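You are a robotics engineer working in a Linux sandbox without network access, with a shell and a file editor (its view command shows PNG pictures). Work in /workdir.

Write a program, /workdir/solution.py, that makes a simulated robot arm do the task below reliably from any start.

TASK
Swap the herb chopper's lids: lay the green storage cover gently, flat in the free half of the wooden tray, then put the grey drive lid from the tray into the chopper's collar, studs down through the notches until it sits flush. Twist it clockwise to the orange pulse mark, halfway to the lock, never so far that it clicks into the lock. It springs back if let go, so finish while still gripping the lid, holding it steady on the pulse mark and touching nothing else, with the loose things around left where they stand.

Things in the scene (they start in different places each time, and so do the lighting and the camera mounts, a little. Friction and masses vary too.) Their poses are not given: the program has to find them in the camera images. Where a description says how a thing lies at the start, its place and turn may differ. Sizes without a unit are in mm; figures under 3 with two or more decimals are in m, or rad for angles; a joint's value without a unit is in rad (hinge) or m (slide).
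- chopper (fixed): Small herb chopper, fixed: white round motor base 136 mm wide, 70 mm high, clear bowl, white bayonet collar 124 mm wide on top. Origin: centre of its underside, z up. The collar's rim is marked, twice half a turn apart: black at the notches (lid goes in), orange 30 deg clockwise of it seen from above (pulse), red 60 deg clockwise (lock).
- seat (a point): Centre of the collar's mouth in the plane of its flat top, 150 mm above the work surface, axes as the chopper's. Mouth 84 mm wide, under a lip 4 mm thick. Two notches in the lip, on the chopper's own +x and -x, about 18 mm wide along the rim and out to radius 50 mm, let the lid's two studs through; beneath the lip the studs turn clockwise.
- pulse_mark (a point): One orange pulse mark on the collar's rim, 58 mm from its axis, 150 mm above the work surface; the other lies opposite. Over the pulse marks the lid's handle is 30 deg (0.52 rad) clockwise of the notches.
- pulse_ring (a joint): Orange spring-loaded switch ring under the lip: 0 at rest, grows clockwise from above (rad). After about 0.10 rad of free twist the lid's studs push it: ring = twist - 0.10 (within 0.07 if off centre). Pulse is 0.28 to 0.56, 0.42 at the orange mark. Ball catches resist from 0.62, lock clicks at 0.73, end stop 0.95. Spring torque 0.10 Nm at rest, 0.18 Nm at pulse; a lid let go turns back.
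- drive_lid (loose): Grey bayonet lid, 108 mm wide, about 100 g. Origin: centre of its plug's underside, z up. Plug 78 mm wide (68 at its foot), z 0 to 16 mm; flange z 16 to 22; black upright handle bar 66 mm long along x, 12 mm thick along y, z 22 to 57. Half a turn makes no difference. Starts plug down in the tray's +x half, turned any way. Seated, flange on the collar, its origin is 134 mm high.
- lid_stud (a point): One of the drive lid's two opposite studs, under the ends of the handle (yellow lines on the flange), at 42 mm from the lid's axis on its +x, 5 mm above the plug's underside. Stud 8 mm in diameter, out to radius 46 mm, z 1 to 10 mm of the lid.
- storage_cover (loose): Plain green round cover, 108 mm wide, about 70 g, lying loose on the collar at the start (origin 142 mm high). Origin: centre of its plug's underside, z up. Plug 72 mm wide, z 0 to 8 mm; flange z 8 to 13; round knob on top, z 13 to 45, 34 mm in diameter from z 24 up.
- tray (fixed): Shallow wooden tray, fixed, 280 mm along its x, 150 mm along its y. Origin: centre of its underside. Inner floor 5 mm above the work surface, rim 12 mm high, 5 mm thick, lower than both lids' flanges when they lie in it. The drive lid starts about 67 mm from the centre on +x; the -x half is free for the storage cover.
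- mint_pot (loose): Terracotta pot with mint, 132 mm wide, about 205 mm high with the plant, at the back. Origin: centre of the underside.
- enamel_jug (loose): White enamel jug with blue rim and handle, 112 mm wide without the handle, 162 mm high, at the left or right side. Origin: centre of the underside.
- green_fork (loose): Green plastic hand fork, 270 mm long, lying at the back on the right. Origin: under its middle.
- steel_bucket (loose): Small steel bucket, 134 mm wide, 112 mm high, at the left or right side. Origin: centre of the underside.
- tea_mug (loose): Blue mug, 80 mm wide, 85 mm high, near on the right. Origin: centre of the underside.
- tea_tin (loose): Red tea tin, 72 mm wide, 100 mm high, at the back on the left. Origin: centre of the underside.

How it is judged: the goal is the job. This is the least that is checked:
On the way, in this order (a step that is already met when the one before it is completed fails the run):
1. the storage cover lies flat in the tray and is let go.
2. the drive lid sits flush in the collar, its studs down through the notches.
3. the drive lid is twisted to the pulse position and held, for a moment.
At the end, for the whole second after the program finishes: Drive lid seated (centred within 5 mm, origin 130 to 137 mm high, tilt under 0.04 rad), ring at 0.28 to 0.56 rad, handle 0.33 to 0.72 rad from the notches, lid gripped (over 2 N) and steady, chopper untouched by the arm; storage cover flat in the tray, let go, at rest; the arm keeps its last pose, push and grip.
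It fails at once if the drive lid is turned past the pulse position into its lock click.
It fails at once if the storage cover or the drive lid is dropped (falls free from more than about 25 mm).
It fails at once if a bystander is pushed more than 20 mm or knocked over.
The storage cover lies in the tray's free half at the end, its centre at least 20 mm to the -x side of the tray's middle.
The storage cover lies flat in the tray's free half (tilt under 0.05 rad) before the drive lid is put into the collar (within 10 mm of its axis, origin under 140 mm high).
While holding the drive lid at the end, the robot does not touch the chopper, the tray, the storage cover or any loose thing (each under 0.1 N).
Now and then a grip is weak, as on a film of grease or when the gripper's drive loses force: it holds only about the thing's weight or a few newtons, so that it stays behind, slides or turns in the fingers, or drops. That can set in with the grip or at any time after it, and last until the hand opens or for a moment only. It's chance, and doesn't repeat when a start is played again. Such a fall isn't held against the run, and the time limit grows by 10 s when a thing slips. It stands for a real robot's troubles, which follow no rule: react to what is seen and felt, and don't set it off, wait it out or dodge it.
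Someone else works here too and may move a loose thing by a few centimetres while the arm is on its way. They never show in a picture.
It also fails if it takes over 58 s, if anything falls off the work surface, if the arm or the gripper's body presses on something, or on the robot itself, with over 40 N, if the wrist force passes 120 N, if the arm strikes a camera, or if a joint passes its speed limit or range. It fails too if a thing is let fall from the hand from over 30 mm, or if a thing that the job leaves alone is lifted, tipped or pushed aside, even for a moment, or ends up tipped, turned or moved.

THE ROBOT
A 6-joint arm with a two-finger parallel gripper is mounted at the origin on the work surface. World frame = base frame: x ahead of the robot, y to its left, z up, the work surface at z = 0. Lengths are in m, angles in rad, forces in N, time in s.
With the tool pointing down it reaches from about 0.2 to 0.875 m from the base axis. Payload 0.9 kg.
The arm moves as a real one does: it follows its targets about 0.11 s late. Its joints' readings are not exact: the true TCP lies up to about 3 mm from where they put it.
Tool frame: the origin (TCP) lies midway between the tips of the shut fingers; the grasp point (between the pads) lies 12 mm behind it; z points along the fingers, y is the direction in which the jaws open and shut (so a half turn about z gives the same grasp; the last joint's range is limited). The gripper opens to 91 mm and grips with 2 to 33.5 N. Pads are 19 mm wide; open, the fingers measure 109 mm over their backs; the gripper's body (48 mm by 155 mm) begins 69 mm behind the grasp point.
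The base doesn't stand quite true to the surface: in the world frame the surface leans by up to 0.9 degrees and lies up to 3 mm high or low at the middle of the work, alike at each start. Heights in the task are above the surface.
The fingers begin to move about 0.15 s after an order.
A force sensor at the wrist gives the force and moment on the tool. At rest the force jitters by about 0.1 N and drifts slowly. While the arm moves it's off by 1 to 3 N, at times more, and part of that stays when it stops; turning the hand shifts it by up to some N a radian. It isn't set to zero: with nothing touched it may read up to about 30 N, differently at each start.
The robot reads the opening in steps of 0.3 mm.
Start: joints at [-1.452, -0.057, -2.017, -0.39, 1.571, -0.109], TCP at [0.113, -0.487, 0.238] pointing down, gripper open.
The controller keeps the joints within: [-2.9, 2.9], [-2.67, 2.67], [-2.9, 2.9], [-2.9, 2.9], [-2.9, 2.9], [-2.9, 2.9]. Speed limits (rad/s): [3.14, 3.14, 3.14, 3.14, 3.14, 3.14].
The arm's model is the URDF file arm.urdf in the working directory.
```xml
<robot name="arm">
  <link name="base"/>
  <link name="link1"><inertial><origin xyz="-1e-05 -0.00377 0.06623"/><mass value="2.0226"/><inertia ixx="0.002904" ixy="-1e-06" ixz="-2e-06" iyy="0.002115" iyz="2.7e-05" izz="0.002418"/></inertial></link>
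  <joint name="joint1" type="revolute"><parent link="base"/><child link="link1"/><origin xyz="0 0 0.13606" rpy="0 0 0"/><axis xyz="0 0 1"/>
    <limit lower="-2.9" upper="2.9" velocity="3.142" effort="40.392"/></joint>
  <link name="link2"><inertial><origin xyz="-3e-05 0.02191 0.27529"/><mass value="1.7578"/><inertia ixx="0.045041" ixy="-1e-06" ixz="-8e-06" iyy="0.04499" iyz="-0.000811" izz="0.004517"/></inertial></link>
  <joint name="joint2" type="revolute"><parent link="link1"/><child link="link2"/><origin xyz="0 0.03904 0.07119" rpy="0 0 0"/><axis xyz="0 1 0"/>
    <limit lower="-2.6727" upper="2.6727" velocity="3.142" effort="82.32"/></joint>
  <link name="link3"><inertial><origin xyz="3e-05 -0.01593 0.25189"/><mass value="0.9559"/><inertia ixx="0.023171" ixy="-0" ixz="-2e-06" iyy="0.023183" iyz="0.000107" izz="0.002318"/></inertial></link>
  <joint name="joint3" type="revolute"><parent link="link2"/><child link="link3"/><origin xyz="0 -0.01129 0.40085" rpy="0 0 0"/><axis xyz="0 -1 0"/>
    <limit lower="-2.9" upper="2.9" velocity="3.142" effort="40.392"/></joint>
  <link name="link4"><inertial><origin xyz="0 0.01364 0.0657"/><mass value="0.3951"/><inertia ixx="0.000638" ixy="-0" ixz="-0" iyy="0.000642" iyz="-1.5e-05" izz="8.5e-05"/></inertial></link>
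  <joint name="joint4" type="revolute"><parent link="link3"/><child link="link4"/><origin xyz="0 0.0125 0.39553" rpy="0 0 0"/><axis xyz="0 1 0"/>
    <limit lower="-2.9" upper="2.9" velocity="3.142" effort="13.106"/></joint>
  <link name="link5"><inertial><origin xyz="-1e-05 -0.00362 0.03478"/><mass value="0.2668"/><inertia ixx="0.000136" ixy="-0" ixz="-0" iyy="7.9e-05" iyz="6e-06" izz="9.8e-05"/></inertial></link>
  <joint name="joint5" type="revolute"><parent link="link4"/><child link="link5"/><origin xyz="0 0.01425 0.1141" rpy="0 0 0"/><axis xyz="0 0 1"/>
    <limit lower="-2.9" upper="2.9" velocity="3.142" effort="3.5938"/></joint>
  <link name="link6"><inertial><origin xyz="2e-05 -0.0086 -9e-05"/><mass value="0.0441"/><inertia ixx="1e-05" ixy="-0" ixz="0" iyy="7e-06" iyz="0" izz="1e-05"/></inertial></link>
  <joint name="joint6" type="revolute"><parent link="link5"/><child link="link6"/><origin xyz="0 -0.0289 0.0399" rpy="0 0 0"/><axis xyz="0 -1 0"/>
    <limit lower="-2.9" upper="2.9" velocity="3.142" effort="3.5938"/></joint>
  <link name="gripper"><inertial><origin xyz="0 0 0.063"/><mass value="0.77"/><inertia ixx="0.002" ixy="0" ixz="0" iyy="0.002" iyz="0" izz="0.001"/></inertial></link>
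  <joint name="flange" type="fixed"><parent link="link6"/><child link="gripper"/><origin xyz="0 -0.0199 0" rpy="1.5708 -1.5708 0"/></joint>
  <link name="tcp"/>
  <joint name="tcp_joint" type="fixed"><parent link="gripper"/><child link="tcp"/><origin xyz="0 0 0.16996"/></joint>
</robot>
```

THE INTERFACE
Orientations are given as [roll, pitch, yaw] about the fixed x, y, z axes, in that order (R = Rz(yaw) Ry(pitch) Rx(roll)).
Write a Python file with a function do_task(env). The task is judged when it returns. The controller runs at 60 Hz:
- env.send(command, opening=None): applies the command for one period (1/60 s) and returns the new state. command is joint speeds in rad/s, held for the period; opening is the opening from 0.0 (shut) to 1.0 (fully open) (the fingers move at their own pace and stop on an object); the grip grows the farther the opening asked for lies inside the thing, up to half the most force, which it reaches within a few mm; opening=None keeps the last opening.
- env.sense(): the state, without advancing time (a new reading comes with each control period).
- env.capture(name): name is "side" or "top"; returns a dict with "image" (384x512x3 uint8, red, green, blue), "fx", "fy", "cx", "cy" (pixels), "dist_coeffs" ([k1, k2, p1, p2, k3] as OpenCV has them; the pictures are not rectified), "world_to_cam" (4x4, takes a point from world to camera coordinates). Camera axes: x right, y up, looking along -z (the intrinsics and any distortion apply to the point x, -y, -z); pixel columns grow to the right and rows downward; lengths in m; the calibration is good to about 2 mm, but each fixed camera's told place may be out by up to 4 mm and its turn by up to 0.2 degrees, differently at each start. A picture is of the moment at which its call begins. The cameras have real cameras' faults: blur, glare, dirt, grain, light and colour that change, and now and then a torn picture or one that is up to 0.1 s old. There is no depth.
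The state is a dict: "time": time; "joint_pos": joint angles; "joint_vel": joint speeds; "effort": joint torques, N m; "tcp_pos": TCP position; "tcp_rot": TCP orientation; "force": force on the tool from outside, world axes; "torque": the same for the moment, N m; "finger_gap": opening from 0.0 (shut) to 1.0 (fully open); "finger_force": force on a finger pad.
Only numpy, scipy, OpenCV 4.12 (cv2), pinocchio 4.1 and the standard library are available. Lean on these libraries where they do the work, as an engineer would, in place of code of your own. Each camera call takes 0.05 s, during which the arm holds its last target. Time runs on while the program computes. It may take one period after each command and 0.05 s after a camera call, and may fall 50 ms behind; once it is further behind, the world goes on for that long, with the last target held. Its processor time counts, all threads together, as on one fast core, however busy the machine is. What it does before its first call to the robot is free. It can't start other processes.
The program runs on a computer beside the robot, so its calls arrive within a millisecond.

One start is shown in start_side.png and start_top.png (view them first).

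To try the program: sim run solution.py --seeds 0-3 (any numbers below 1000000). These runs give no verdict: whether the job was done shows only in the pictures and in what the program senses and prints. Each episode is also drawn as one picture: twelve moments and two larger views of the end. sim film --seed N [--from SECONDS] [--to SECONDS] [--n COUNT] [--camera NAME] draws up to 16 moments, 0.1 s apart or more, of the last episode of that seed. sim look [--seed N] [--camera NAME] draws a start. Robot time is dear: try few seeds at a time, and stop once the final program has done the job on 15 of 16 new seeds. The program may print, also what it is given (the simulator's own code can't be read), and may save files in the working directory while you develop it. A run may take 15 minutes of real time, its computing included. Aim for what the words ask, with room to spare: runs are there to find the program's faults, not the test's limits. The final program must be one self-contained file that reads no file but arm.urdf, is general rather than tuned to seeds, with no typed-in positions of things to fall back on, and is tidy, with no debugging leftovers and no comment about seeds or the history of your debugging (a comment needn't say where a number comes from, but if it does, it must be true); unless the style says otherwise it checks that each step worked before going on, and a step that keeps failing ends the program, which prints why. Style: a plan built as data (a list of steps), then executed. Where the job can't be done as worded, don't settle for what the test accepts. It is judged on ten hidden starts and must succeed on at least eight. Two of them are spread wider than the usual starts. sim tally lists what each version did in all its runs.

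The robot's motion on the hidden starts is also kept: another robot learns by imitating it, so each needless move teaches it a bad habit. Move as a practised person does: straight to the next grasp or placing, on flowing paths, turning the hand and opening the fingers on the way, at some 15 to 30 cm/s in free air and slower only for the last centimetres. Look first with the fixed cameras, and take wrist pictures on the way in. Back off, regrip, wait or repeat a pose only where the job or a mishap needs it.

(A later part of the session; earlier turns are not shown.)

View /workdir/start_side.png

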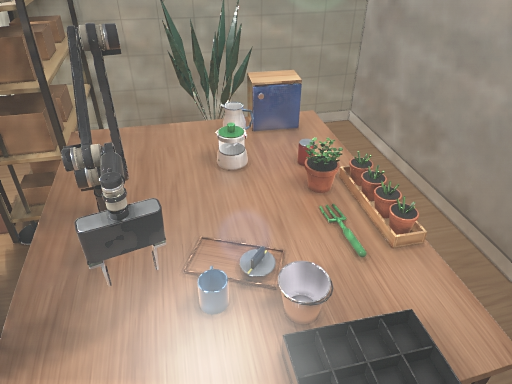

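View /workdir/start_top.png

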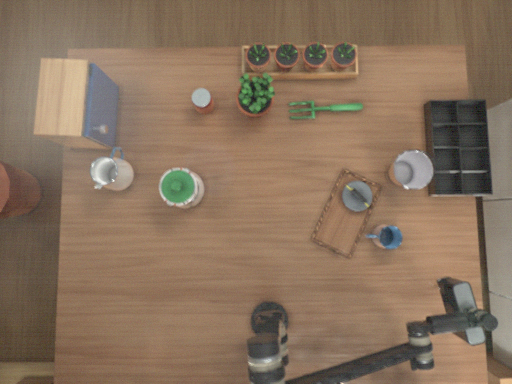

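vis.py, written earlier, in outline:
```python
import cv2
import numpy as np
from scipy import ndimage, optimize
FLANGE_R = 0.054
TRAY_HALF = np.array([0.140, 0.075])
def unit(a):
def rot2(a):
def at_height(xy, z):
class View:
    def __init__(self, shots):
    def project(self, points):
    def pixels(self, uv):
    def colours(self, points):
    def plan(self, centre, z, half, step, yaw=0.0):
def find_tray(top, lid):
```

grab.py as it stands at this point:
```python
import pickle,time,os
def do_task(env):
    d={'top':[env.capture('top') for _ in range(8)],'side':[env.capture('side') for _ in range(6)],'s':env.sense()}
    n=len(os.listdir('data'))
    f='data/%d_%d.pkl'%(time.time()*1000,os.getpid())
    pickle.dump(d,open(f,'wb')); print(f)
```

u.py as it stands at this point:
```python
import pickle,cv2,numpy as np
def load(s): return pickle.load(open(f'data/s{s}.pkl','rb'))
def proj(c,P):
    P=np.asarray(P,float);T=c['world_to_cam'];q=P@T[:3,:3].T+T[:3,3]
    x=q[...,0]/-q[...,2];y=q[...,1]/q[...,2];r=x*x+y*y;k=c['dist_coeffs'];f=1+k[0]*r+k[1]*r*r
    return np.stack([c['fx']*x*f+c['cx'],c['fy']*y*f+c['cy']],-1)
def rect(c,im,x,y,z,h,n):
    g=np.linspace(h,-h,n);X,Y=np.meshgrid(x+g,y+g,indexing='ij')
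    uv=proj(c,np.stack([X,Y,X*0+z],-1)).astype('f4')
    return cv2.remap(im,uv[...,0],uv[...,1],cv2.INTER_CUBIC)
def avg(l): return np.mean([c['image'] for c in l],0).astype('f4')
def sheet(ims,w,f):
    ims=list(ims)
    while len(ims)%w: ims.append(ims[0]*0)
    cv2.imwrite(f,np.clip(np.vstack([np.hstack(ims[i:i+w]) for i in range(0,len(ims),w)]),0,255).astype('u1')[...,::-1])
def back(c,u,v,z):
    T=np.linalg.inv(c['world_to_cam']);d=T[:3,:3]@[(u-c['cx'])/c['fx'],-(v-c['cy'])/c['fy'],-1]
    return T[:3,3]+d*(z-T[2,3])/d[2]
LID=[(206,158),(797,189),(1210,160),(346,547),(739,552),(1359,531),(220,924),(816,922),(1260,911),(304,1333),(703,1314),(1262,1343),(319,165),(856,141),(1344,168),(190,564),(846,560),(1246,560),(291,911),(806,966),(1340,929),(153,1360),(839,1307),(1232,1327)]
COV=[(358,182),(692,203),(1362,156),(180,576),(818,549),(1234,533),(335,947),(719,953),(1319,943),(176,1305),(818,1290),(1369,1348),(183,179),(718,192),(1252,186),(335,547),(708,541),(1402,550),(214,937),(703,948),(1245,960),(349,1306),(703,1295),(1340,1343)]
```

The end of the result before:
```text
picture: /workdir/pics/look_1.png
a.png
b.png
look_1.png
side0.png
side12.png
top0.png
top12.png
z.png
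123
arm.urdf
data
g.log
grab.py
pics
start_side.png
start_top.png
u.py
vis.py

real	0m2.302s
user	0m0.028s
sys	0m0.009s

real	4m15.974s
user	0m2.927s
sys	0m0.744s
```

```bash
cd /workdir; mkdir looks; mv pics/look_* looks/; cat >> vis.py <<'E'

WORK_CENTRE, WORK_HALF = (0.50, 0.0), (0.40, 0.62)

def log_colours(rgb):
    return np.log(np.maximum(rgb, 0) + 10)

def brightness(rgb): return log_colours(rgb).mean(-1)
def greenness(rgb): return log_colours(rgb) @ np.float32([-0.7, 1, -0.3])
def blueness(rgb): return log_colours(rgb) @ np.float32([-1, 0.3, 0.7])
def yellowness(rgb): return log_colours(rgb) @ np.float32([0.5, 0.5, -1])

def discs(top, z, tint, count):
    step = 0.004
    rgb, xy = top.plan(WORK_CENTRE, z, WORK_HALF, step)
    n = 17
    r = np.hypot(*np.mgrid[-n:n + 1, -n:n + 1]) * step
    disc = np.clip((FLANGE_R - r) / 0.006 + 0.5, 0, 1).astype(np.float32)
    match = cv2.matchTemplate(tint(rgb), disc, cv2.TM_CCOEFF_NORMED)
    i, j = np.nonzero(match == cv2.dilate(match, np.ones((15, 15), np.uint8)))
    best = np.argsort(-match[i, j])[:count]
    return [(match[i[k], j[k]], xy[i[k] + n, j[k] + n]) for k in best]

def handle_turn(top, xy, z):
    turns = np.arange(0, np.pi, np.pi / 180)
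    def along(radii, height):
        radii = np.r_[radii, -radii]
        return top.colours(at_height(xy + unit(turns)[:, None] * radii[:, None], height))
    yellow = yellowness(along(np.linspace(0.038, 0.048, 6), z)).mean(1)
    dark = -brightness(along(np.linspace(0.016, 0.03, 6), z + 0.025)).mean(1)
    yellow = ndimage.gaussian_filter1d(yellow - np.median(yellow), 3, mode="wrap")
    dark -= np.median(dark)
    k = np.argmax(yellow + 0.2 * dark)
    return turns[k], yellow[k], dark[k]
E
python3 - <<'E'
from u import *;from vis import *;import time
cv2.setNumThreads(1)
c=dict(load(3)['top'][0]);R=[]
for s in range(140):
    if s<24: v=View(load(s)['top'])
    else:
        im=cv2.imread(f'looks/look_{s-23}.png')[...,::-1];c['image']=cv2.resize(im,(512,384));v=View([c])
    L=[(m,p,*handle_turn(v,p,.027)) for m,p in discs(v,.027,blueness,6)]
    L.sort(key=lambda l:-l[0]-min(l[3],.1)*2-min(l[4],.2))
    C=discs(v,.155,greenness,2)
    p=L[0][1];sc,ce,yaw=find_tray(v,p);o=((p-ce)@rot2(yaw)*1000).round()
    print(s,'lid',np.round([L[0][0],*L[0][3:],L[1][0],*L[1][3:]],2),'cov',np.round([C[0][0],C[1][0]],2),C[0][1].round(2),'tray',round(sc,2),ce.round(2),round(yaw,2),o)
    R.append((yaw,*o))
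R=np.array(R);print(np.sort(R[:,0]).round(2),np.sort(R[:,1]),np.sort(R[:,2]))
E
```

```text
0 lid [0.94 0.24 0.33 0.76 0.2  0.17] cov [0.97 0.88] [ 0.49 -0.31] tray 0.61 [0.52 0.17] 0.23 [73.  2.]
1 lid [0.96 0.39 0.33 0.81 0.19 0.12] cov [0.97 0.88] [0.42 0.28] tray 0.95 [ 0.41 -0.08] -0.09 [59.  8.]
2 lid [0.95 0.36 0.49 0.76 0.2  0.08] cov [0.97 0.78] [ 0.58 -0.25] tray 0.86 [0.55 0.29] -0.45 [36. -8.]
3 lid [0.96 0.21 0.33 0.72 0.15 0.22] cov [0.98 0.89] [0.44 0.29] tray 0.88 [ 0.5  -0.26] -0.34 [64.  4.]
4 lid [0.97 0.32 0.43 0.69 0.17 0.15] cov [0.98 0.86] [ 0.55 -0.12] tray 0.94 [0.49 0.16] -0.33 [67.  8.]
5 lid [0.97 0.25 0.51 0.79 0.21 0.1 ] cov [0.97 0.9 ] [0.59 0.17] tray 0.84 [ 0.55 -0.24] -0.46 [67.  3.]
6 lid [0.97 0.36 0.5  0.73 0.2  0.24] cov [0.97 0.82] [ 0.5  -0.24] tray 0.83 [0.58 0.14] -0.17 [24.  6.]
7 lid [0.96 0.33 0.45 0.72 0.21 0.08] cov [0.98 0.91] [0.47 0.2 ] tray 0.75 [ 0.54 -0.14] 0.32 [ 71. -10.]
8 lid [0.97 0.38 0.26 0.74 0.15 0.08] cov [0.98 0.89] [ 0.52 -0.12] tray 0.61 [0.56 0.09] -0.14 [72.  2.]
9 lid [0.96 0.19 0.33 0.76 0.19 0.02] cov [0.95 0.74] [0.6  0.29] tray 0.85 [ 0.48 -0.17] 0.42 [29.  7.]
10 lid [0.97 0.35 0.39 0.72 0.14 0.16] cov [0.97 0.84] [ 0.62 -0.15] tray 0.81 [0.51 0.23] 0.34 [43. 12.]
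11 lid [0.83 0.14 0.17 0.75 0.03 0.02] cov [0.98 0.85] [ 0.44 -0.25] tray 0.5 [0.4  0.13] -0.37 [73.  3.]
12 lid [0.97 0.34 0.44 0.78 0.24 0.04] cov [0.98 0.82] [0.5  0.26] tray 0.89 [ 0.49 -0.17] -0.4 [75. -6.]
13 lid [0.95 0.27 0.31 0.78 0.16 0.08] cov [0.98 0.83] [0.46 0.2 ] tray 0.78 [ 0.59 -0.25] -0.5 [68. -5.]
14 lid [0.97 0.34 0.49 0.79 0.15 0.16] cov [0.98 0.91] [0.46 0.11] tray 0.76 [ 0.5  -0.23] 0.23 [37. 10.]
15 lid [0.97 0.36 0.38 0.79 0.25 0.06] cov [0.97 0.88] [ 0.54 -0.21] tray 0.92 [0.5  0.26] -0.15 [-12.  13.]
16 lid [0.97 0.33 0.17 0.79 0.17 0.21] cov [0.96 0.84] [0.58 0.23] tray 0.97 [ 0.48 -0.26] 0.35 [44.  1.]
17 lid [0.96 0.36 0.55 0.74 0.17 0.1 ] cov [0.98 0.9 ] [ 0.54 -0.34] tray 0.58 [0.45 0.17] 0.1 [ 62. -10.]
18 lid [0.98 0.24 0.37 0.83 0.04 0.1 ] cov [0.93 0.76] [0.51 0.18] tray 0.82 [ 0.62 -0.08] 0.08 [ 5. -6.]
19 lid [0.98 0.31 0.41 0.75 0.19 0.09] cov [0.97 0.88] [0.5  0.23] tray 0.76 [ 0.41 -0.13] 0.04 [44.  4.]
20 lid [0.96 0.27 0.34 0.75 0.15 0.09] cov [0.98 0.88] [0.44 0.12] tray 0.85 [ 0.51 -0.25] 0.48 [66.  6.]
21 lid [0.97 0.36 0.39 0.76 0.15 0.14] cov [0.98 0.88] [ 0.59 -0.29] tray 0.9 [0.49 0.36] -0.38 [-59.  -8.]
22 lid [0.96 0.24 0.58 0.71 0.24 0.11] cov [0.97 0.9 ] [0.62 0.24] tray 0.97 [ 0.53 -0.23] 0.34 [61.  1.]
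23 lid [ 0.97  0.38  0.35  0.85 -0.    0.03] cov [0.97 0.88] [ 0.45 -0.17] tray 0.85 [0.47 0.21] -0.28 [38.  0.]
24 lid [0.96 0.38 0.44 0.71 0.16 0.16] cov [0.98 0.84] [0.55 0.29] tray 0.92 [ 0.42 -0.13] -0.42 [73.  1.]
25 lid [0.95 0.32 0.5  0.77 0.17 0.12] cov [0.96 0.7 ] [ 0.55 -0.13] tray 0.88 [0.46 0.15] 0.35 [61.  9.]
26 lid [0.98 0.33 0.33 0.74 0.27 0.17] cov [0.98 0.9 ] [ 0.6  -0.19] tray 0.8 [0.56 0.22] -0.33 [59. -0.]
27 lid [0.97 0.31 0.43 0.73 0.17 0.09] cov [0.98 0.86] [0.65 0.12] tray 0.88 [ 0.54 -0.09] -0.3 [72. -5.]
28 lid [0.94 0.23 0.23 0.78 0.   0.1 ] cov [0.95 0.85] [ 0.61 -0.08] tray 0.82 [0.43 0.15] 0.47 [68. -4.]
29 lid [0.95 0.39 0.33 0.76 0.17 0.15] cov [0.97 0.91] [ 0.57 -0.09] tray 0.75 [0.55 0.15] -0.06 [69. 11.]
30 lid [0.97 0.37 0.28 0.81 0.25 0.19] cov [0.97 0.89] [ 0.4  -0.21] tray 0.92 [0.53 0.2 ] -0.34 [54.  6.]
31 lid [0.82 0.33 0.42 0.66 0.2  0.22] cov [0.91 0.59] [0.53 0.18] tray 0.57 [ 0.49 -0.3 ] 1.18 [62.  6.]
32 lid [0.95 0.31 0.29 0.77 0.16 0.02] cov [0.99 0.91] [0.62 0.28] tray 0.78 [ 0.58 -0.22] 0.22 [69. -9.]
33 lid [0.96 0.3  0.41 0.75 0.2  0.16] cov [0.99 0.91] [0.52 0.12] tray 0.88 [ 0.44 -0.13] 0.05 [66. -7.]
34 lid [0.96 0.32 0.44 0.74 0.16 0.24] cov [0.96 0.85] [ 0.5  -0.23] tray 0.92 [0.42 0.21] 0.41 [47. -8.]
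35 lid [0.96 0.3  0.4  0.77 0.21 0.17] cov [0.98 0.89] [0.54 0.15] tray 0.78 [ 0.48 -0.12] 0.45 [56.  4.]
36 lid [0.95 0.28 0.28 0.75 0.17 0.15] cov [0.97 0.91] [ 0.57 -0.09] tray 0.79 [0.43 0.15] 0.38 [33.  1.]
37 lid [0.96 0.22 0.27 0.7  0.04 0.26] cov [0.98 0.86] [0.38 0.25] tray 0.88 [ 0.48 -0.26] -0.39 [65.  2.]
38 lid [0.96 0.32 0.4  0.8  0.21 0.11] cov [0.98 0.9 ] [ 0.45 -0.16] tray 0.86 [0.5  0.06] -0.0 [63. -5.]
39 lid [0.95 0.26 0.31 0.76 0.23 0.02] cov [0.97 0.84] [0.55 0.26] tray 0.76 [ 0.51 -0.21] -0.23 [63.  1.]
40 lid [0.97 0.35 0.43 0.74 0.12 0.06] cov [0.97 0.88] [0.47 0.16] tray 0.87 [ 0.49 -0.08] -0.13 [65. -8.]
41 lid [0.96 0.34 0.42 0.79 0.07 0.1 ] cov [0.99 0.93] [ 0.5  -0.19] tray 0.79 [0.42 0.24] 0.14 [48. -6.]
42 lid [0.95 0.27 0.17 0.79 0.18 0.1 ] cov [0.98 0.91] [ 0.57 -0.13] tray 0.85 [0.48 0.3 ] 0.28 [30.  6.]
43 lid [0.96 0.36 0.52 0.76 0.13 0.15] cov [0.98 0.92] [ 0.43 -0.36] tray 0.62 [0.5  0.22] -0.23 [64.  3.]
44 lid [0.95 0.29 0.26 0.76 0.18 0.06] cov [0.98 0.9 ] [ 0.44 -0.16] tray 0.49 [0.39 0.2 ] -0.11 [39.  6.]
45 lid [0.97 0.31 0.52 0.74 0.23 0.29] cov [0.98 0.84] [ 0.48 -0.14] tray 0.59 [0.51 0.15] 0.12 [58.  2.]
46 lid [0.97 0.32 0.27 0.72 0.11 0.17] cov [0.98 0.89] [ 0.47 -0.18] tray 0.8 [0.54 0.11] 0.32 [26.  8.]
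47 lid [0.95 0.28 0.26 0.76 0.16 0.09] cov [0.98 0.91] [ 0.56 -0.23] tray 0.77 [0.46 0.26] 0.41 [42. -0.]
48 lid [0.96 0.35 0.35 0.76 0.21 0.14] cov [0.98 0.92] [ 0.61 -0.12] tray 0.83 [0.43 0.19] 0.02 [35.  8.]
49 lid [0.96 0.36 0.46 0.72 0.2  0.12] cov [0.98 0.88] [ 0.58 -0.16] tray 0.91 [0.48 0.06] 0.54 [70.  9.]
50 lid [0.95 0.38 0.48 0.74 0.18 0.12] cov [0.98 0.92] [ 0.51 -0.12] tray 0.84 [0.41 0.33] 0.09 [64. 10.]
51 lid [0.97 0.27 0.4  0.74 0.16 0.12] cov [0.98 0.87] [0.59 0.1 ] tray 0.88 [ 0.51 -0.23] 0.25 [62.  3.]
52 lid [0.97 0.33 0.46 0.72 0.18 0.21] cov [0.98 0.84] [0.44 0.2 ] tray 0.97 [ 0.5  -0.22] -0.46 [57.  2.]
53 lid [0.97 0.33 0.43 0.76 0.15 0.1 ] cov [0.98 0.87] [0.6  0.27] tray 0.91 [ 0.48 -0.22] 0.23 [ 34. -12.]
54 lid [0.97 0.17 0.2  0.73 0.19 0.13] cov [0.96 0.75] [0.55 0.17] tray 0.71 [ 0.56 -0.12] -0.33 [75. -4.]
55 lid [0.97 0.29 0.44 0.77 0.18 0.08] cov [0.97 0.81] [0.54 0.36] tray 0.95 [ 0.45 -0.09] 0.47 [63.  2.]
56 lid [0.96 0.15 0.28 0.7  0.16 0.03] cov [0.93 0.72] [ 0.5  -0.29] tray 0.74 [0.47 0.27] -0.07 [12. -8.]
57 lid [0.96 0.29 0.41 0.76 0.12 0.02] cov [0.99 0.91] [ 0.45 -0.12] tray 0.85 [0.51 0.11] 0.27 [71. -2.]
58 lid [0.95 0.26 0.52 0.79 0.17 0.22] cov [0.97 0.88] [0.42 0.29] tray 0.95 [ 0.38 -0.26] -0.36 [38.  1.]
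59 lid [0.9  0.11 0.11 0.76 0.08 0.02] cov [0.97 0.87] [0.49 0.18] tray 0.66 [ 0.51 -0.07] 0.48 [37. -9.]
60 lid [0.97 0.34 0.3  0.72 0.15 0.09] cov [0.97 0.9 ] [0.61 0.26] tray 0.88 [ 0.41 -0.31] 0.49 [60. -1.]
61 lid [0.97 0.38 0.36 0.76 0.19 0.14] cov [0.98 0.82] [0.51 0.24] tray 0.92 [ 0.55 -0.04] 0.47 [69. -3.]
62 lid [0.97 0.25 0.39 0.73 0.16 0.1 ] cov [0.98 0.83] [0.46 0.3 ] tray 0.9 [ 0.53 -0.23] 0.42 [58.  2.]
63 lid [0.97 0.31 0.29 0.69 0.16 0.05] cov [0.98 0.89] [0.55 0.11] tray 0.75 [ 0.43 -0.11] -0.18 [72. -4.]
64 lid [0.95 0.32 0.12 0.78 0.12 0.12] cov [0.98 0.9 ] [0.56 0.2 ] tray 0.76 [ 0.53 -0.14] 0.17 [67.  2.]
65 lid [0.78 0.32 0.88 0.65 0.18 0.32] cov [0.85 0.58] [0.42 0.33] tray 0.73 [ 0.47 -0.08] -0.44 [22. -7.]
66 lid [0.97 0.37 0.5  0.77 0.19 0.1 ] cov [0.96 0.88] [0.47 0.33] tray 0.88 [ 0.42 -0.08] -0.03 [ 25. -10.]
67 lid [0.95 0.24 0.37 0.76 0.17 0.19] cov [0.98 0.92] [0.4  0.24] tray 0.87 [ 0.41 -0.26] -0.13 [59. -8.]
68 lid [0.96 0.33 0.39 0.76 0.11 0.18] cov [0.99 0.87] [ 0.42 -0.22] tray 0.71 [0.45 0.12] 0.07 [ 47. -12.]
69 lid [0.82 0.27 0.4  0.68 0.18 0.4 ] cov [0.88 0.57] [ 0.56 -0.29] tray 0.67 [0.42 0.26] -0.05 [67.  9.]
70 lid [0.95 0.34 0.44 0.76 0.2  0.08] cov [0.96 0.89] [ 0.61 -0.19] tray 0.83 [0.42 0.3 ] -0.47 [68. -2.]
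71 lid [0.97 0.37 0.45 0.77 0.17 0.09] cov [0.99 0.86] [ 0.47 -0.12] tray 0.9 [0.55 0.18] -0.27 [12.  8.]
72 lid [0.92 0.25 0.19 0.76 0.1  0.04] cov [0.98 0.87] [0.56 0.09] tray 0.55 [ 0.43 -0.27] -0.43 [70.  0.]
73 lid [0.97 0.35 0.37 0.75 0.2  0.12] cov [0.98 0.89] [0.41 0.12] tray 0.78 [ 0.54 -0.23] -0.32 [50. -3.]
74 lid [0.9  0.35 0.34 0.72 0.28 0.14] cov [0.96 0.65] [0.47 0.35] tray 0.67 [ 0.51 -0.07] 0.25 [69.  2.]
75 lid [0.97 0.28 0.34 0.76 0.21 0.05] cov [0.97 0.87] [ 0.55 -0.11] tray 0.9 [0.55 0.28] 0.49 [37.  9.]
76 lid [0.89 0.34 0.3  0.75 0.21 0.08] cov [0.95 0.61] [ 0.58 -0.06] tray 0.68 [0.48 0.15] 0.49 [68. -0.]
77 lid [0.96 0.18 0.29 0.74 0.21 0.05] cov [0.96 0.74] [0.58 0.2 ] tray 0.96 [ 0.43 -0.12] -0.41 [68. -1.]
78 lid [0.95 0.29 0.34 0.78 0.13 0.14] cov [0.98 0.83] [0.47 0.2 ] tray 0.45 [ 0.52 -0.22] 1.41 [64.  2.]
79 lid [0.95 0.37 0.36 0.73 0.12 0.24] cov [0.98 0.91] [0.37 0.21] tray 0.71 [ 0.4  -0.13] -0.11 [0. 1.]
80 lid [0.96 0.29 0.4  0.75 0.14 0.07] cov [0.98 0.85] [0.44 0.23] tray 0.88 [ 0.52 -0.34] 0.27 [63. 10.]
81 lid [0.97 0.3  0.43 0.8  0.2  0.1 ] cov [0.98 0.88] [0.4  0.27] tray 0.92 [ 0.44 -0.11] -0.34 [57.  8.]
82 lid [0.96 0.33 0.43 0.79 0.22 0.21] cov [0.98 0.88] [0.53 0.25] tray 0.91 [ 0.63 -0.13] -0.19 [46. 10.]
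83 lid [0.96 0.3  0.49 0.74 0.22 0.12] cov [0.97 0.89] [ 0.53 -0.18] tray 0.75 [0.51 0.27] -0.07 [64.  5.]
84 lid [0.97 0.36 0.5  0.74 0.27 0.14] cov [0.98 0.87] [ 0.56 -0.07] tray 0.84 [0.48 0.14] -0.21 [70. -6.]
85 lid [0.95 0.29 0.31 0.73 0.16 0.11] cov [0.97 0.76] [0.54 0.21] tray 0.92 [ 0.44 -0.21] 0.2 [62. -7.]
86 lid [0.86 0.26 0.47 0.68 0.25 0.06] cov [0.93 0.56] [ 0.39 -0.12] tray 0.76 [0.36 0.31] -0.34 [60. -3.]
87 lid [0.77 0.17 0.28 0.68 0.12 0.02] cov [0.85 0.41] [0.56 0.16] tray 0.78 [ 0.55 -0.23] 0.03 [51. -0.]
88 lid [0.91 0.26 0.19 0.71 0.07 0.15] cov [0.96 0.64] [0.49 0.19] tray 0.54 [ 0.45 -0.15] -0.16 [37. -9.]
89 lid [0.95 0.27 0.32 0.8  0.14 0.04] cov [0.98 0.9 ] [0.44 0.26] tray 0.63 [ 0.56 -0.09] 0.17 [64. -1.]
90 lid [0.9  0.25 0.19 0.74 0.18 0.02] cov [0.97 0.9 ] [ 0.49 -0.04] tray 0.63 [0.42 0.16] 0.4 [66. -1.]
91 lid [0.97 0.3  0.38 0.77 0.17 0.09] cov [0.99 0.85] [ 0.54 -0.27] tray 0.91 [0.48 0.32] 0.43 [71. -2.]
92 lid [0.97 0.32 0.23 0.75 0.16 0.13] cov [0.98 0.86] [0.53 0.25] tray 0.93 [ 0.48 -0.19] -0.46 [23. -1.]
93 lid [0.97 0.34 0.31 0.73 0.19 0.08] cov [0.98 0.88] [0.55 0.28] tray 0.91 [ 0.51 -0.12] -0.03 [66. -4.]
94 lid [0.96 0.34 0.34 0.76 0.2  0.2 ] cov [0.99 0.83] [0.57 0.31] tray 0.93 [ 0.46 -0.15] 0.38 [70.  3.]
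95 lid [0.95 0.26 0.42 0.72 0.14 0.12] cov [0.98 0.87] [0.59 0.12] tray 0.78 [ 0.55 -0.1 ] 0.27 [38. -3.]
96 lid [0.97 0.31 0.46 0.74 0.15 0.18] cov [0.98 0.91] [ 0.41 -0.24] tray 0.85 [0.52 0.17] 0.48 [64. 12.]
97 lid [0.94 0.32 0.23 0.73 0.16 0.08] cov [0.97 0.88] [ 0.6  -0.07] tray 0.78 [0.5  0.24] -0.41 [ 57. -17.]
98 lid [0.97 0.3  0.63 0.82 0.21 0.23] cov [0.98 0.86] [0.5 0.2] tray 0.97 [ 0.45 -0.04] -0.46 [64. -1.]
99 lid [0.97 0.27 0.74 0.72 0.15 0.  ] cov [0.98 0.91] [0.57 0.22] tray 0.87 [ 0.5  -0.07] 0.06 [26.  3.]
100 lid [0.93 0.31 0.4  0.67 0.17 0.22] cov [0.97 0.68] [ 0.55 -0.15] tray 0.89 [0.45 0.29] 0.46 [-47.  -2.]
101 lid [0.96 0.29 0.46 0.68 0.01 0.35] cov [0.98 0.93] [0.49 0.32] tray 0.44 [ 0.44 -0.33] -0.09 [68.  4.]
102 lid [0.98 0.34 0.41 0.76 0.14 0.05] cov [0.97 0.88] [ 0.6  -0.18] tray 0.67 [0.46 0.3 ] 0.12 [34. 10.]
103 lid [0.96 0.34 0.54 0.72 0.13 0.12] cov [0.98 0.91] [0.66 0.09] tray 0.75 [ 0.43 -0.09] 0.21 [67.  2.]
104 lid [0.96 0.33 0.74 0.74 0.16 0.1 ] cov [0.98 0.9 ] [ 0.57 -0.26] tray 0.77 [0.44 0.32] -0.1 [77. -8.]
105 lid [0.96 0.27 0.34 0.77 0.19 0.09] cov [0.98 0.93] [ 0.61 -0.16] tray 0.53 [0.55 0.13] 0.05 [64.  4.]
106 lid [0.96 0.3  0.29 0.77 0.2  0.14] cov [0.96 0.89] [0.46 0.27] tray 0.91 [ 0.45 -0.13] -0.25 [54.  4.]
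107 lid [0.97 0.27 0.11 0.84 0.01 0.06] cov [0.97 0.84] [ 0.52 -0.16] tray 0.96 [0.49 0.18] 0.53 [38. -1.]
108 lid [0.94 0.28 0.51 0.81 0.11 0.08] cov [0.98 0.91] [ 0.58 -0.15] tray 0.55 [0.36 0.14] 0.39 [74.  4.]
109 lid [0.96 0.29 0.37 0.77 0.16 0.1 ] cov [0.98 0.87] [0.4  0.25] tray 0.81 [ 0.43 -0.09] -0.0 [63.  6.]
110 lid [0.96 0.28 0.32 0.76 0.17 0.03] cov [0.98 0.92] [0.58 0.28] tray 0.71 [ 0.49 -0.15] 0.24 [69. -4.]
111 lid [0.96 0.36 0.34 0.7  0.16 0.16] cov [0.97 0.91] [ 0.47 -0.32] tray 0.87 [0.55 0.27] 0.51 [69. -5.]
112 lid [0.92 0.28 0.32 0.74 0.12 0.13] cov [0.96 0.76] [ 0.47 -0.18] tray 0.51 [0.45 0.22] -0.23 [11.  9.]
113 lid [0.98 0.31 0.4  0.74 0.1  0.19] cov [0.97 0.87] [ 0.44 -0.16] tray 0.86 [0.51 0.26] -0.3 [24.  9.]
114 lid [0.95 0.37 0.38 0.81 0.26 0.15] cov [0.99 0.91] [0.47 0.16] tray 0.71 [ 0.53 -0.13] 0.02 [40. -5.]
115 lid [0.73 0.15 0.17 0.68 0.09 0.04] cov [0.82 0.43] [0.58 0.31] tray 0.43 [ 0.7 -0.1] 0.13 [-47. -18.]
116 lid [0.96 0.22 0.19 0.78 0.11 0.09] cov [0.97 0.86] [ 0.44 -0.28] tray 0.38 [0.6  0.25] -1.46 [ 58. -38.]
117 lid [0.89 0.34 0.61 0.73 0.23 0.19] cov [0.96 0.63] [ 0.43 -0.12] tray 0.55 [0.46 0.11] -0.05 [74.  8.]
118 lid [0.93 0.13 0.17 0.76 0.1  0.01] cov [0.95 0.81] [0.47 0.26] tray 0.57 [ 0.52 -0.16] 0.48 [ 70. -10.]
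119 lid [0.96 0.35 0.28 0.79 0.13 0.01] cov [0.98 0.9 ] [ 0.44 -0.29] tray 0.89 [0.59 0.15] -0.45 [21.  5.]
120 lid [0.83 0.28 0.37 0.55 0.34 0.35] cov [0.9  0.52] [ 0.5  -0.26] tray 0.54 [0.41 0.3 ] 0.14 [52. -0.]
121 lid [0.93 0.34 0.27 0.73 0.16 0.08] cov [0.97 0.73] [ 0.46 -0.14] tray 0.73 [0.4  0.21] -0.1 [-11.  -4.]
122 lid [0.96 0.23 0.24 0.73 0.17 0.05] cov [0.98 0.89] [ 0.47 -0.2 ] tray 0.7 [0.53 0.24] -0.38 [41. -1.]
123 lid [0.91 0.21 0.15 0.83 0.03 0.05] cov [0.95 0.67] [0.45 0.27] tray 0.78 [ 0.54 -0.24] -0.2 [67.  5.]
124 lid [0.96 0.33 0.42 0.79 0.17 0.09] cov [0.98 0.92] [0.56 0.3 ] tray 0.68 [ 0.55 -0.09] 0.12 [-8. 11.]
125 lid [0.84 0.21 0.17 0.76 0.07 0.02] cov [0.97 0.89] [ 0.62 -0.17] tray 0.67 [0.42 0.22] 0.43 [66.  2.]
126 lid [ 0.97  0.2   0.33  0.75  0.12 -0.02] cov [0.97 0.84] [ 0.55 -0.17] tray 0.95 [0.54 0.11] 0.47 [-37.  -4.]
127 lid [0.96 0.24 0.43 0.72 0.12 0.11] cov [0.97 0.92] [ 0.35 -0.23] tray 0.8 [0.44 0.26] 0.32 [32. 10.]
128 lid [0.96 0.36 0.61 0.72 0.26 0.19] cov [0.98 0.84] [0.43 0.28] tray 0.94 [ 0.49 -0.26] 0.37 [31.  3.]
129 lid [0.96 0.22 0.3  0.74 0.22 0.07] cov [0.98 0.91] [0.41 0.29] tray 0.67 [ 0.42 -0.28] -0.09 [64. -6.]
130 lid [0.98 0.26 0.48 0.74 0.27 0.02] cov [0.97 0.84] [0.41 0.28] tray 0.86 [ 0.45 -0.17] 0.03 [62. -4.]
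131 lid [0.95 0.32 0.55 0.76 0.14 0.13] cov [0.98 0.84] [ 0.55 -0.18] tray 0.83 [0.44 0.28] 0.09 [73.  9.]
132 lid [0.97 0.33 0.42 0.79 0.19 0.06] cov [0.97 0.88] [0.41 0.27] tray 0.84 [ 0.41 -0.08] 0.49 [31.  4.]
133 lid [0.96 0.28 0.32 0.73 0.13 0.07] cov [0.98 0.84] [ 0.6  -0.11] tray 0.88 [0.43 0.22] 0.41 [67.  1.]
134 lid [0.71 0.32 0.36 0.58 0.26 0.26] cov [0.81 0.42] [0.42 0.38] tray 0.67 [ 0.62 -0.15] 0.3 [-61.   8.]
135 lid [0.96 0.41 0.27 0.77 0.16 0.18] cov [0.98 0.9 ] [ 0.4  -0.24] tray 0.69 [0.46 0.31] 0.07 [71. -4.]
136 lid [0.96 0.34 0.38 0.71 0.16 0.14] cov [0.98 0.9 ] [ 0.42 -0.31] tray 0.85 [0.54 0.22] -0.25 [76. -1.]
137 lid [0.97 0.36 0.35 0.81 0.32 0.07] cov [0.97 0.88] [ 0.57 -0.21] tray 0.92 [0.49 0.12] -0.12 [25.  7.]
138 lid [0.95 0.27 0.29 0.72 0.11 0.26] cov [0.96 0.74] [ 0.41 -0.1 ] tray 0.82 [0.51 0.23] -0.3 [65. -5.]
139 lid [ 0.95  0.3   0.24  0.74  0.18 -0.02] cov [0.97 0.82] [ 0.58 -0.18] tray 0.83 [0.6  0.17] -0.27 [74. -8.]
[-1.46 -0.5  -0.47 -0.46 -0.46 -0.46 -0.46 -0.45 -0.45 -0.44 -0.43 -0.42
 -0.41 -0.41 -0.4  -0.39 -0.38 -0.38 -0.37 -0.36 -0.34 -0.34 -0.34 -0.34
 -0.33 -0.33 -0.33 -0.32 -0.3  -0.3  -0.3  -0.28 -0.27 -0.27 -0.25 -0.25
 -0.23 -0.23 -0.23 -0.21 -0.2  -0.19 -0.18 -0.17 -0.16 -0.15 -0.14 -0.13
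 -0.13 -0.12 -0.11 -0.11 -0.1  -0.1  -0.09 -0.09 -0.09 -0.07 -0.07 -0.06
 -0.05 -0.05 -0.03 -0.03 -0.   -0.    0.02  0.02  0.03  0.03  0.04  0.05
  0.05  0.06  0.07  0.07  0.08  0.09  0.09  0.1   0.12  0.12  0.12  0.13
  0.14  0.14  0.17  0.17  0.2   0.21  0.22  0.23  0.23  0.23  0.24  0.25
  0.25  0.27  0.27  0.27  0.28  0.3   0.32  0.32  0.32  0.34  0.34  0.35
  0.35  0.37  0.38  0.38  0.39  0.4   0.41  0.41  0.41  0.42  0.42  0.43
  0.43  0.45  0.46  0.47  0.47  0.47  0.47  0.48  0.48  0.48  0.48  0.49
  0.49  0.49  0.49  0.51  0.53  0.54  1.18  1.41] [-61. -59. -47. -47. -37. -12. -11.  -8.   0.   5.  11.  12.  12.  21.
  22.  23.  24.  24.  25.  25.  26.  26.  29.  30.  31.  31.  32.  33.
  34.  34.  35.  36.  37.  37.  37.  37.  38.  38.  38.  38.  39.  40.
  41.  42.  43.  44.  44.  46.  47.  47.  48.  50.  51.  52.  54.  54.
  56.  57.  57.  57.  58.  58.  58.  59.  59.  59.  60.  60.  61.  61.
  62.  62.  62.  62.  62.  63.  63.  63.  63.  63.  64.  64.  64.  64.
  64.  64.  64.  64.  64.  64.  65.  65.  65.  66.  66.  66.  66.  66.
  67.  67.  67.  67.  67.  67.  67.  68.  68.  68.  68.  68.  68.  69.
  69.  69.  69.  69.  69.  70.  70.  70.  70.  70.  71.  71.  71.  71.
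  72.  72.  72.  73.  73.  73.  73.  74.  74.  74.  75.  75.  76.  77.] [-38. -18. -17. -12. -12. -10. -10. -10. -10.  -9.  -9.  -9.  -8.  -8.
  -8.  -8.  -8.  -8.  -8.  -8.  -7.  -7.  -7.  -6.  -6.  -6.  -6.  -6.
  -5.  -5.  -5.  -5.  -5.  -5.  -4.  -4.  -4.  -4.  -4.  -4.  -4.  -4.
  -4.  -3.  -3.  -3.  -3.  -2.  -2.  -2.  -2.  -1.  -1.  -1.  -1.  -1.
  -1.  -1.  -1.  -1.  -0.  -0.  -0.  -0.  -0.  -0.  -0.   1.   1.   1.
   1.   1.   1.   1.   1.   2.   2.   2.   2.   2.   2.   2.   2.   2.
   2.   2.   2.   3.   3.   3.   3.   3.   3.   3.   4.   4.   4.   4.
   4.   4.   4.   4.   5.   5.   5.   6.   6.   6.   6.   6.   6.   6.
   7.   7.   8.   8.   8.   8.   8.   8.   8.   8.   9.   9.   9.   9.
   9.   9.   9.  10.  10.  10.  10.  10.  10.  11.  11.  12.  12.  13.]
```

```bash
cd /workdir; sim run grab.py --seeds 31,44,65,78,87,101,112,115,116,134,59,120 > g.log; python3 - <<'E'
import re,os
from u import *
t=open('g.log').read();S=[]
for s,f in re.findall(r'seed (\d+):.*?(data/\S+pkl)',t,re.S): os.rename(f,f'data/s{s}.pkl');S.append(int(s))
print(S,t[:300])
A=[]
for s in S:
    d=load(s);A+= [avg(d['top'])[60:300,70:470],avg(d['side'])[90:330,70:470]]
sheet(A,4,'pics/a.png')
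E
```

View /workdir/pics/a.png

```text
[31, 44, 65, 78, 87, 101, 112, 115, 116, 134, 59, 120] seed 31: ran (2.0 s)
  peaks (forces smoothed over 0.04 s; joint_speed as a share of its limit): {'wrist_N': 0.12, 'joint_speed': 0.0}
  printed:
    data/1799188157356_26571.pkl
seed 44: ran (2.0 s)
  peaks (forces smoothed over 0.04 s; joint_speed as a share of its limit): {'wrist_N': 0.12, 'joint
```

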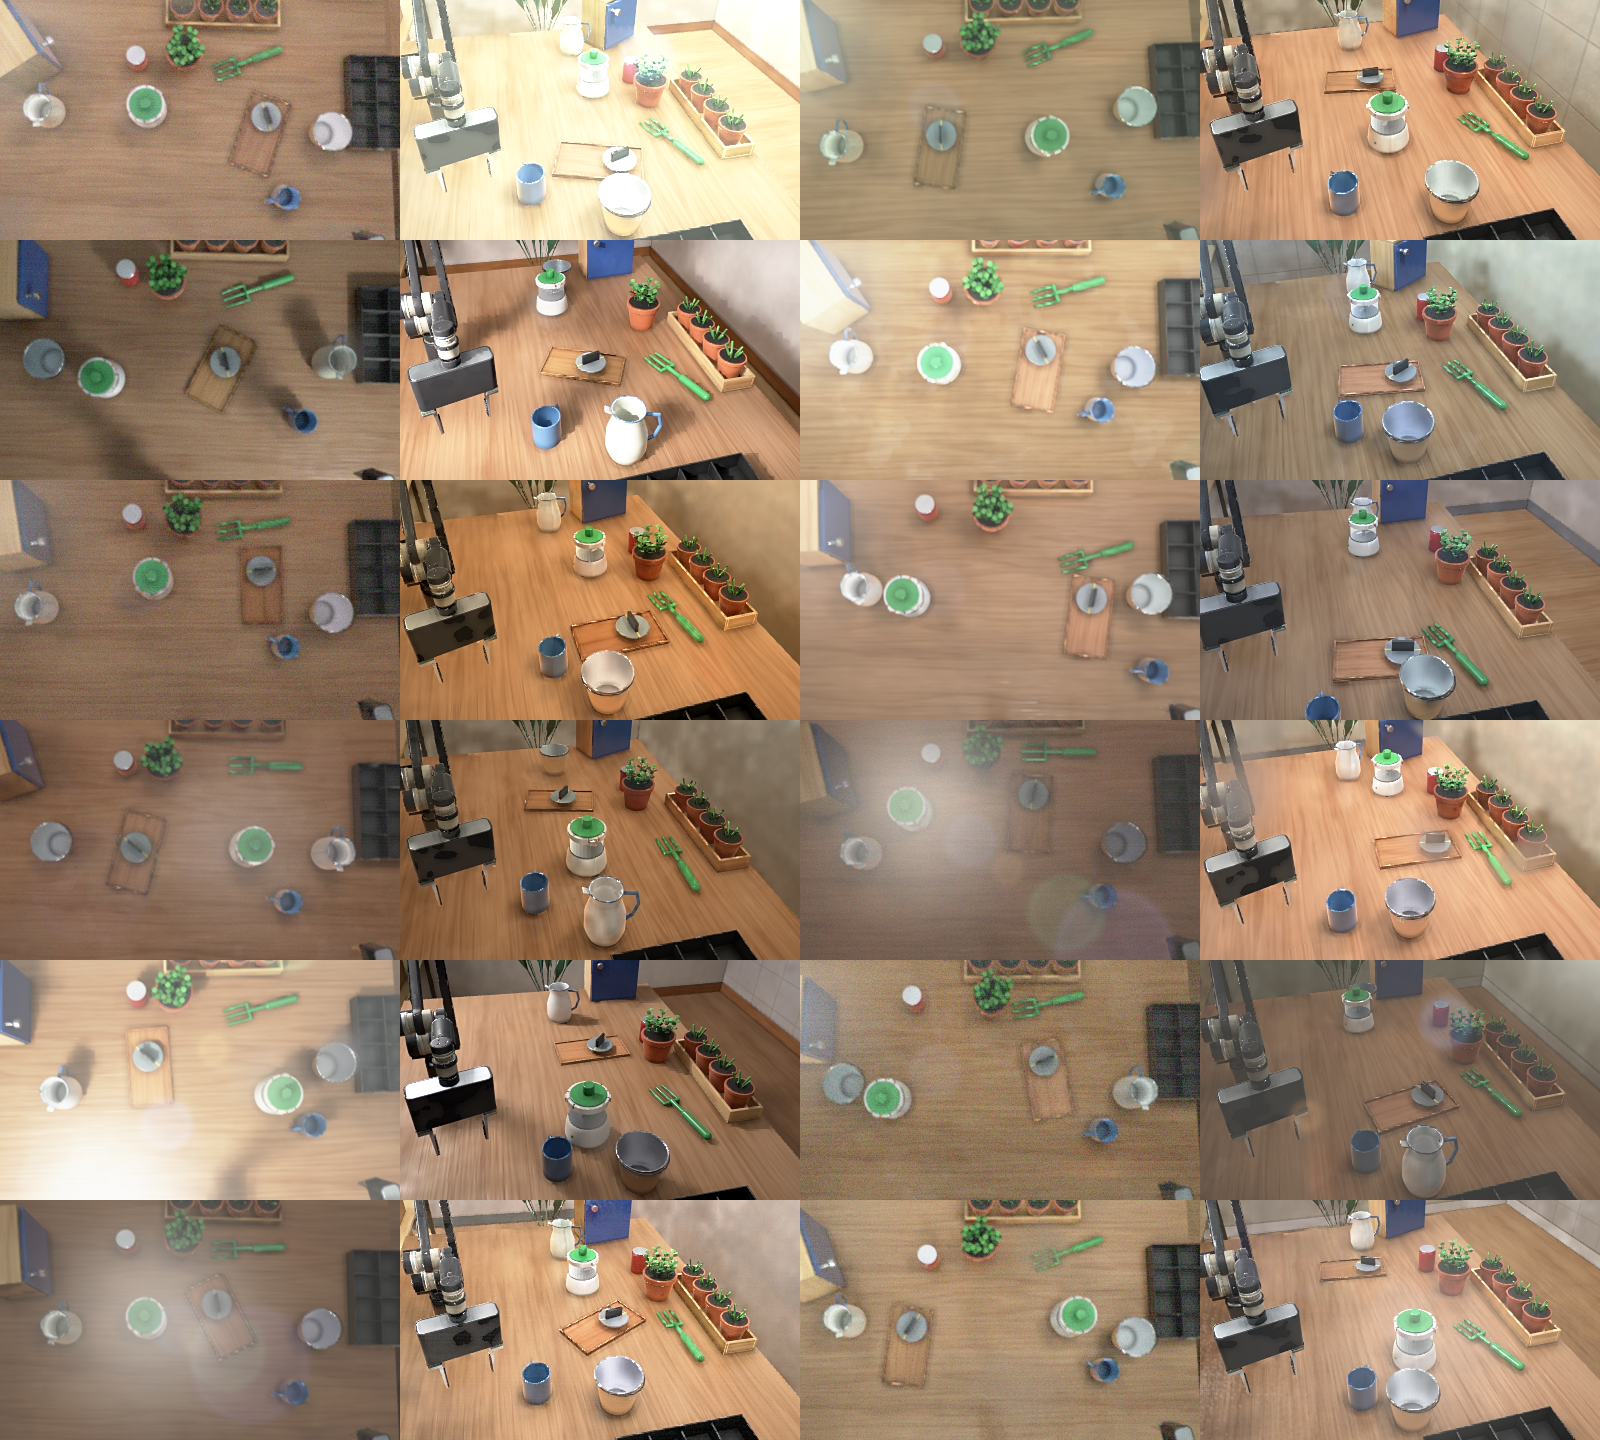

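```bash
cd /workdir; cat vis.py > proto.py; cat >> proto.py <<'E'
import pinocchio as pin, pickle
DT=1/60
class Arm:
    def __init__(s,env):
        s.m=pin.buildModelFromUrdf('arm.urdf');s.d=s.m.createData();s.f=s.m.getFrameId('tcp')
        s.env=env;s.st=env.sense();s.q=np.array(s.st['joint_pos']);s.p=s.pose();s.log=[];s.op=1.;s.tag=''
    def pose(s): return np.r_[s.st['tcp_pos'],s.st['tcp_rot'][2]]
    def step(s,p):
        q=s.q.copy();R=pin.rpy.rpyToMatrix(np.pi,0,p[3])
        for _ in range(2):
            J=pin.computeFrameJacobian(s.m,s.d,q,s.f,pin.LOCAL_WORLD_ALIGNED);pin.framesForwardKinematics(s.m,s.d,q);T=s.d.oMf[s.f]
            q+=np.linalg.solve(J,np.r_[p[:3]-T.translation,pin.log3(R@T.rotation.T)])
        v=np.clip((q-s.q)/DT,-2.5,2.5);s.q+=v*DT;s.p=np.array(p);s.st=s.env.send(v,s.op);s.log.append((s.tag,s.p,s.q.copy(),s.st))
    def go(s,p,v=.2):
        a=s.p.copy();d=np.array(p)-a;n=int(max(np.linalg.norm(d[:3])/v,abs(d[3])/1,.5)*60)
        for t in np.arange(1,n+1)/n: s.step(a+d*(3*t*t-2*t**3))
    def wait(s,t):
        for _ in range(int(t*60)): s.step(s.p)
    def down(s,z,v=.02,F=6):
        f0=s.st['force'].copy()
        while s.p[2]>z and s.st['force'][2]-f0[2]<F: s.step(s.p-[0,0,v*DT,0])
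        print('down',s.pose(),s.p,s.st['force']-f0)
        s.step(np.r_[s.p[:2],s.p[2]+v*.11,s.p[3]])
def marks(v,c):
    a=np.radians(np.arange(360));rgb=v.colours(at_height(c+unit(a)[None]*np.array([.057,.0585,.06])[:,None,None],.15)).mean(0)
    L=log_colours(rgb);L=ndimage.gaussian_filter1d(L,2,0,mode='wrap')-ndimage.gaussian_filter1d(L,7,0,mode='wrap');L=L[:180]+L[180:]
    sc=-L.sum(1)+np.roll(L@[.5,-1,-2],30)+np.roll(L@[.3,-1.3,-1],60)
    return (a[sc.argmax()]+np.pi/2)%np.pi-np.pi/2
def do_task(env):
    A=Arm(env);pics={}
    def snap(n,k=3):
        pics[n]={'top':[env.capture('top') for _ in range(k)],'side':[env.capture('side') for _ in range(k)],'s':env.sense()};A.tag=n
    snap('start',5);v=View(pics['start']['top'])
    cov=discs(v,.155,greenness,1)[0][1];lid=discs(v,.027,blueness,1)[0][1];h=handle_turn(v,lid,.027)[0];_,tc,ty=find_tray(v,lid);n=marks(v,cov)
    h=(h-n+np.pi/2)%np.pi-np.pi/2+n
    print(cov,lid,h,n,tc,ty)
    try:
        A.op=.75;A.go([*cov,.22,n]);A.wait(.3);snap('overcover');A.go([*cov,.166,n],.08);A.wait(.2);A.op=0;A.wait(1.2);snap('gotcover')
        A.go([*cov,.2,n]);pl=tc-.075*unit(ty);A.go([*pl,.2,h]);A.go([*pl,.05,h]);A.wait(.3);snap('overtray');A.down(.015);A.wait(.4);A.op=.65;A.wait(.8);snap('laid')
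        A.go([*pl,.085,h]);A.go([*lid,.085,h]);A.wait(.3);snap('overlid');A.go([*lid,.037,h],.08);A.wait(.2);A.op=0;A.wait(1.2);snap('gotlid')
        A.go([*lid,.2,h]);A.go([*cov,.2,n]);A.go([*cov,.192,n]);A.wait(.3);snap('hover');A.down(.155);A.wait(.4);snap('in')
        if A.p[2]<.174:
            p=A.p.copy()
            for t in np.linspace(0,1,90): A.step(p-[0,0,0,.52*(3*t*t-2*t**3)])
            A.wait(.8);snap('twisted')
    finally:
        pickle.dump((pics,A.log),open('data/p_%d.pkl'%round(cov[1]*1000),'wb'))
E
sim run proto.py --seeds 3,4,8; ls data/p_*
```

```text
seed 3: ran (30.01 s, 0.19 s of it while the program computed)
  peaks (forces smoothed over 0.04 s; joint_speed as a share of its limit): {'wrist_N': 9.97, 'joint_speed': 0.34}
  printed:
    [0.436 0.288] [ 0.56  -0.276] -0.5410520681182418 0.12217304763960302 [ 0.49833237 -0.25809935] -0.34079632679489547
    down [ 0.4295751  -0.23606288  0.03238268 -0.54017726] [ 0.42764571 -0.23303152  0.027      -0.54105207] [-1.43873122  0.63297758  7.12792645]
    down [0.43925805 0.28824    0.16721646 0.11825865] [0.436      0.288      0.16066667 0.12217305] [-1.72049265 -0.76685272  6.65976938]
seed 4: ran (26.21 s, 0.19 s of it while the program computed)
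  peaks (forces smoothed over 0.04 s; joint_speed as a share of its limit): {'wrist_N': 8.86, 'joint_speed': 0.31}
  printed:
    [ 0.552 -0.124] [0.556 0.144] -0.5410520681182422 -0.5934119456780724 [0.48981218 0.15787903] -0.33079632679489546
    down [ 0.42233603  0.18186604  0.03019303 -0.54188755] [ 0.41887838  0.18223875  0.025      -0.54105207] [-2.78595997 -1.42268256  8.15247139]
    down [ 0.55449829 -0.12613189  0.16929675 -0.59381532] [ 0.552      -0.124       0.16233333 -0.59341195] [-2.18067348  0.50622939  6.63955055]
seed 8: ran (22.99 s, 0.21 s of it while the program computed)
  peaks (forces smoothed over 0.04 s; joint_speed as a share of its limit): {'wrist_N': 8.02, 'joint_speed': 0.61}
  printed:
    [ 0.516 -0.116] [0.636 0.08 ] -1.082104136236484 0.4014257279586957 [0.56451948 0.08811124] -0.14079632679489526
    down [ 0.49364527  0.09757401  0.03111639 -1.08346592] [ 0.49026164  0.09863611  0.02566667 -1.08210414] [-2.04491408 -0.27431855  7.15502665]
    down [ 0.51954429 -0.11601056  0.17940674  0.4012332 ] [ 0.516      -0.116       0.172       0.40142573] [1.33239506 4.8285123  6.16699465]
seed 3 drawn, picture: /workdir/pics/film_39_3.png
seed 4 drawn, picture: /workdir/pics/film_39_4.png
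seed 8 drawn, picture: /workdir/pics/film_39_8.png
3 run
data/p_-116.pkl
data/p_-124.pkl
data/p_288.pkl
```

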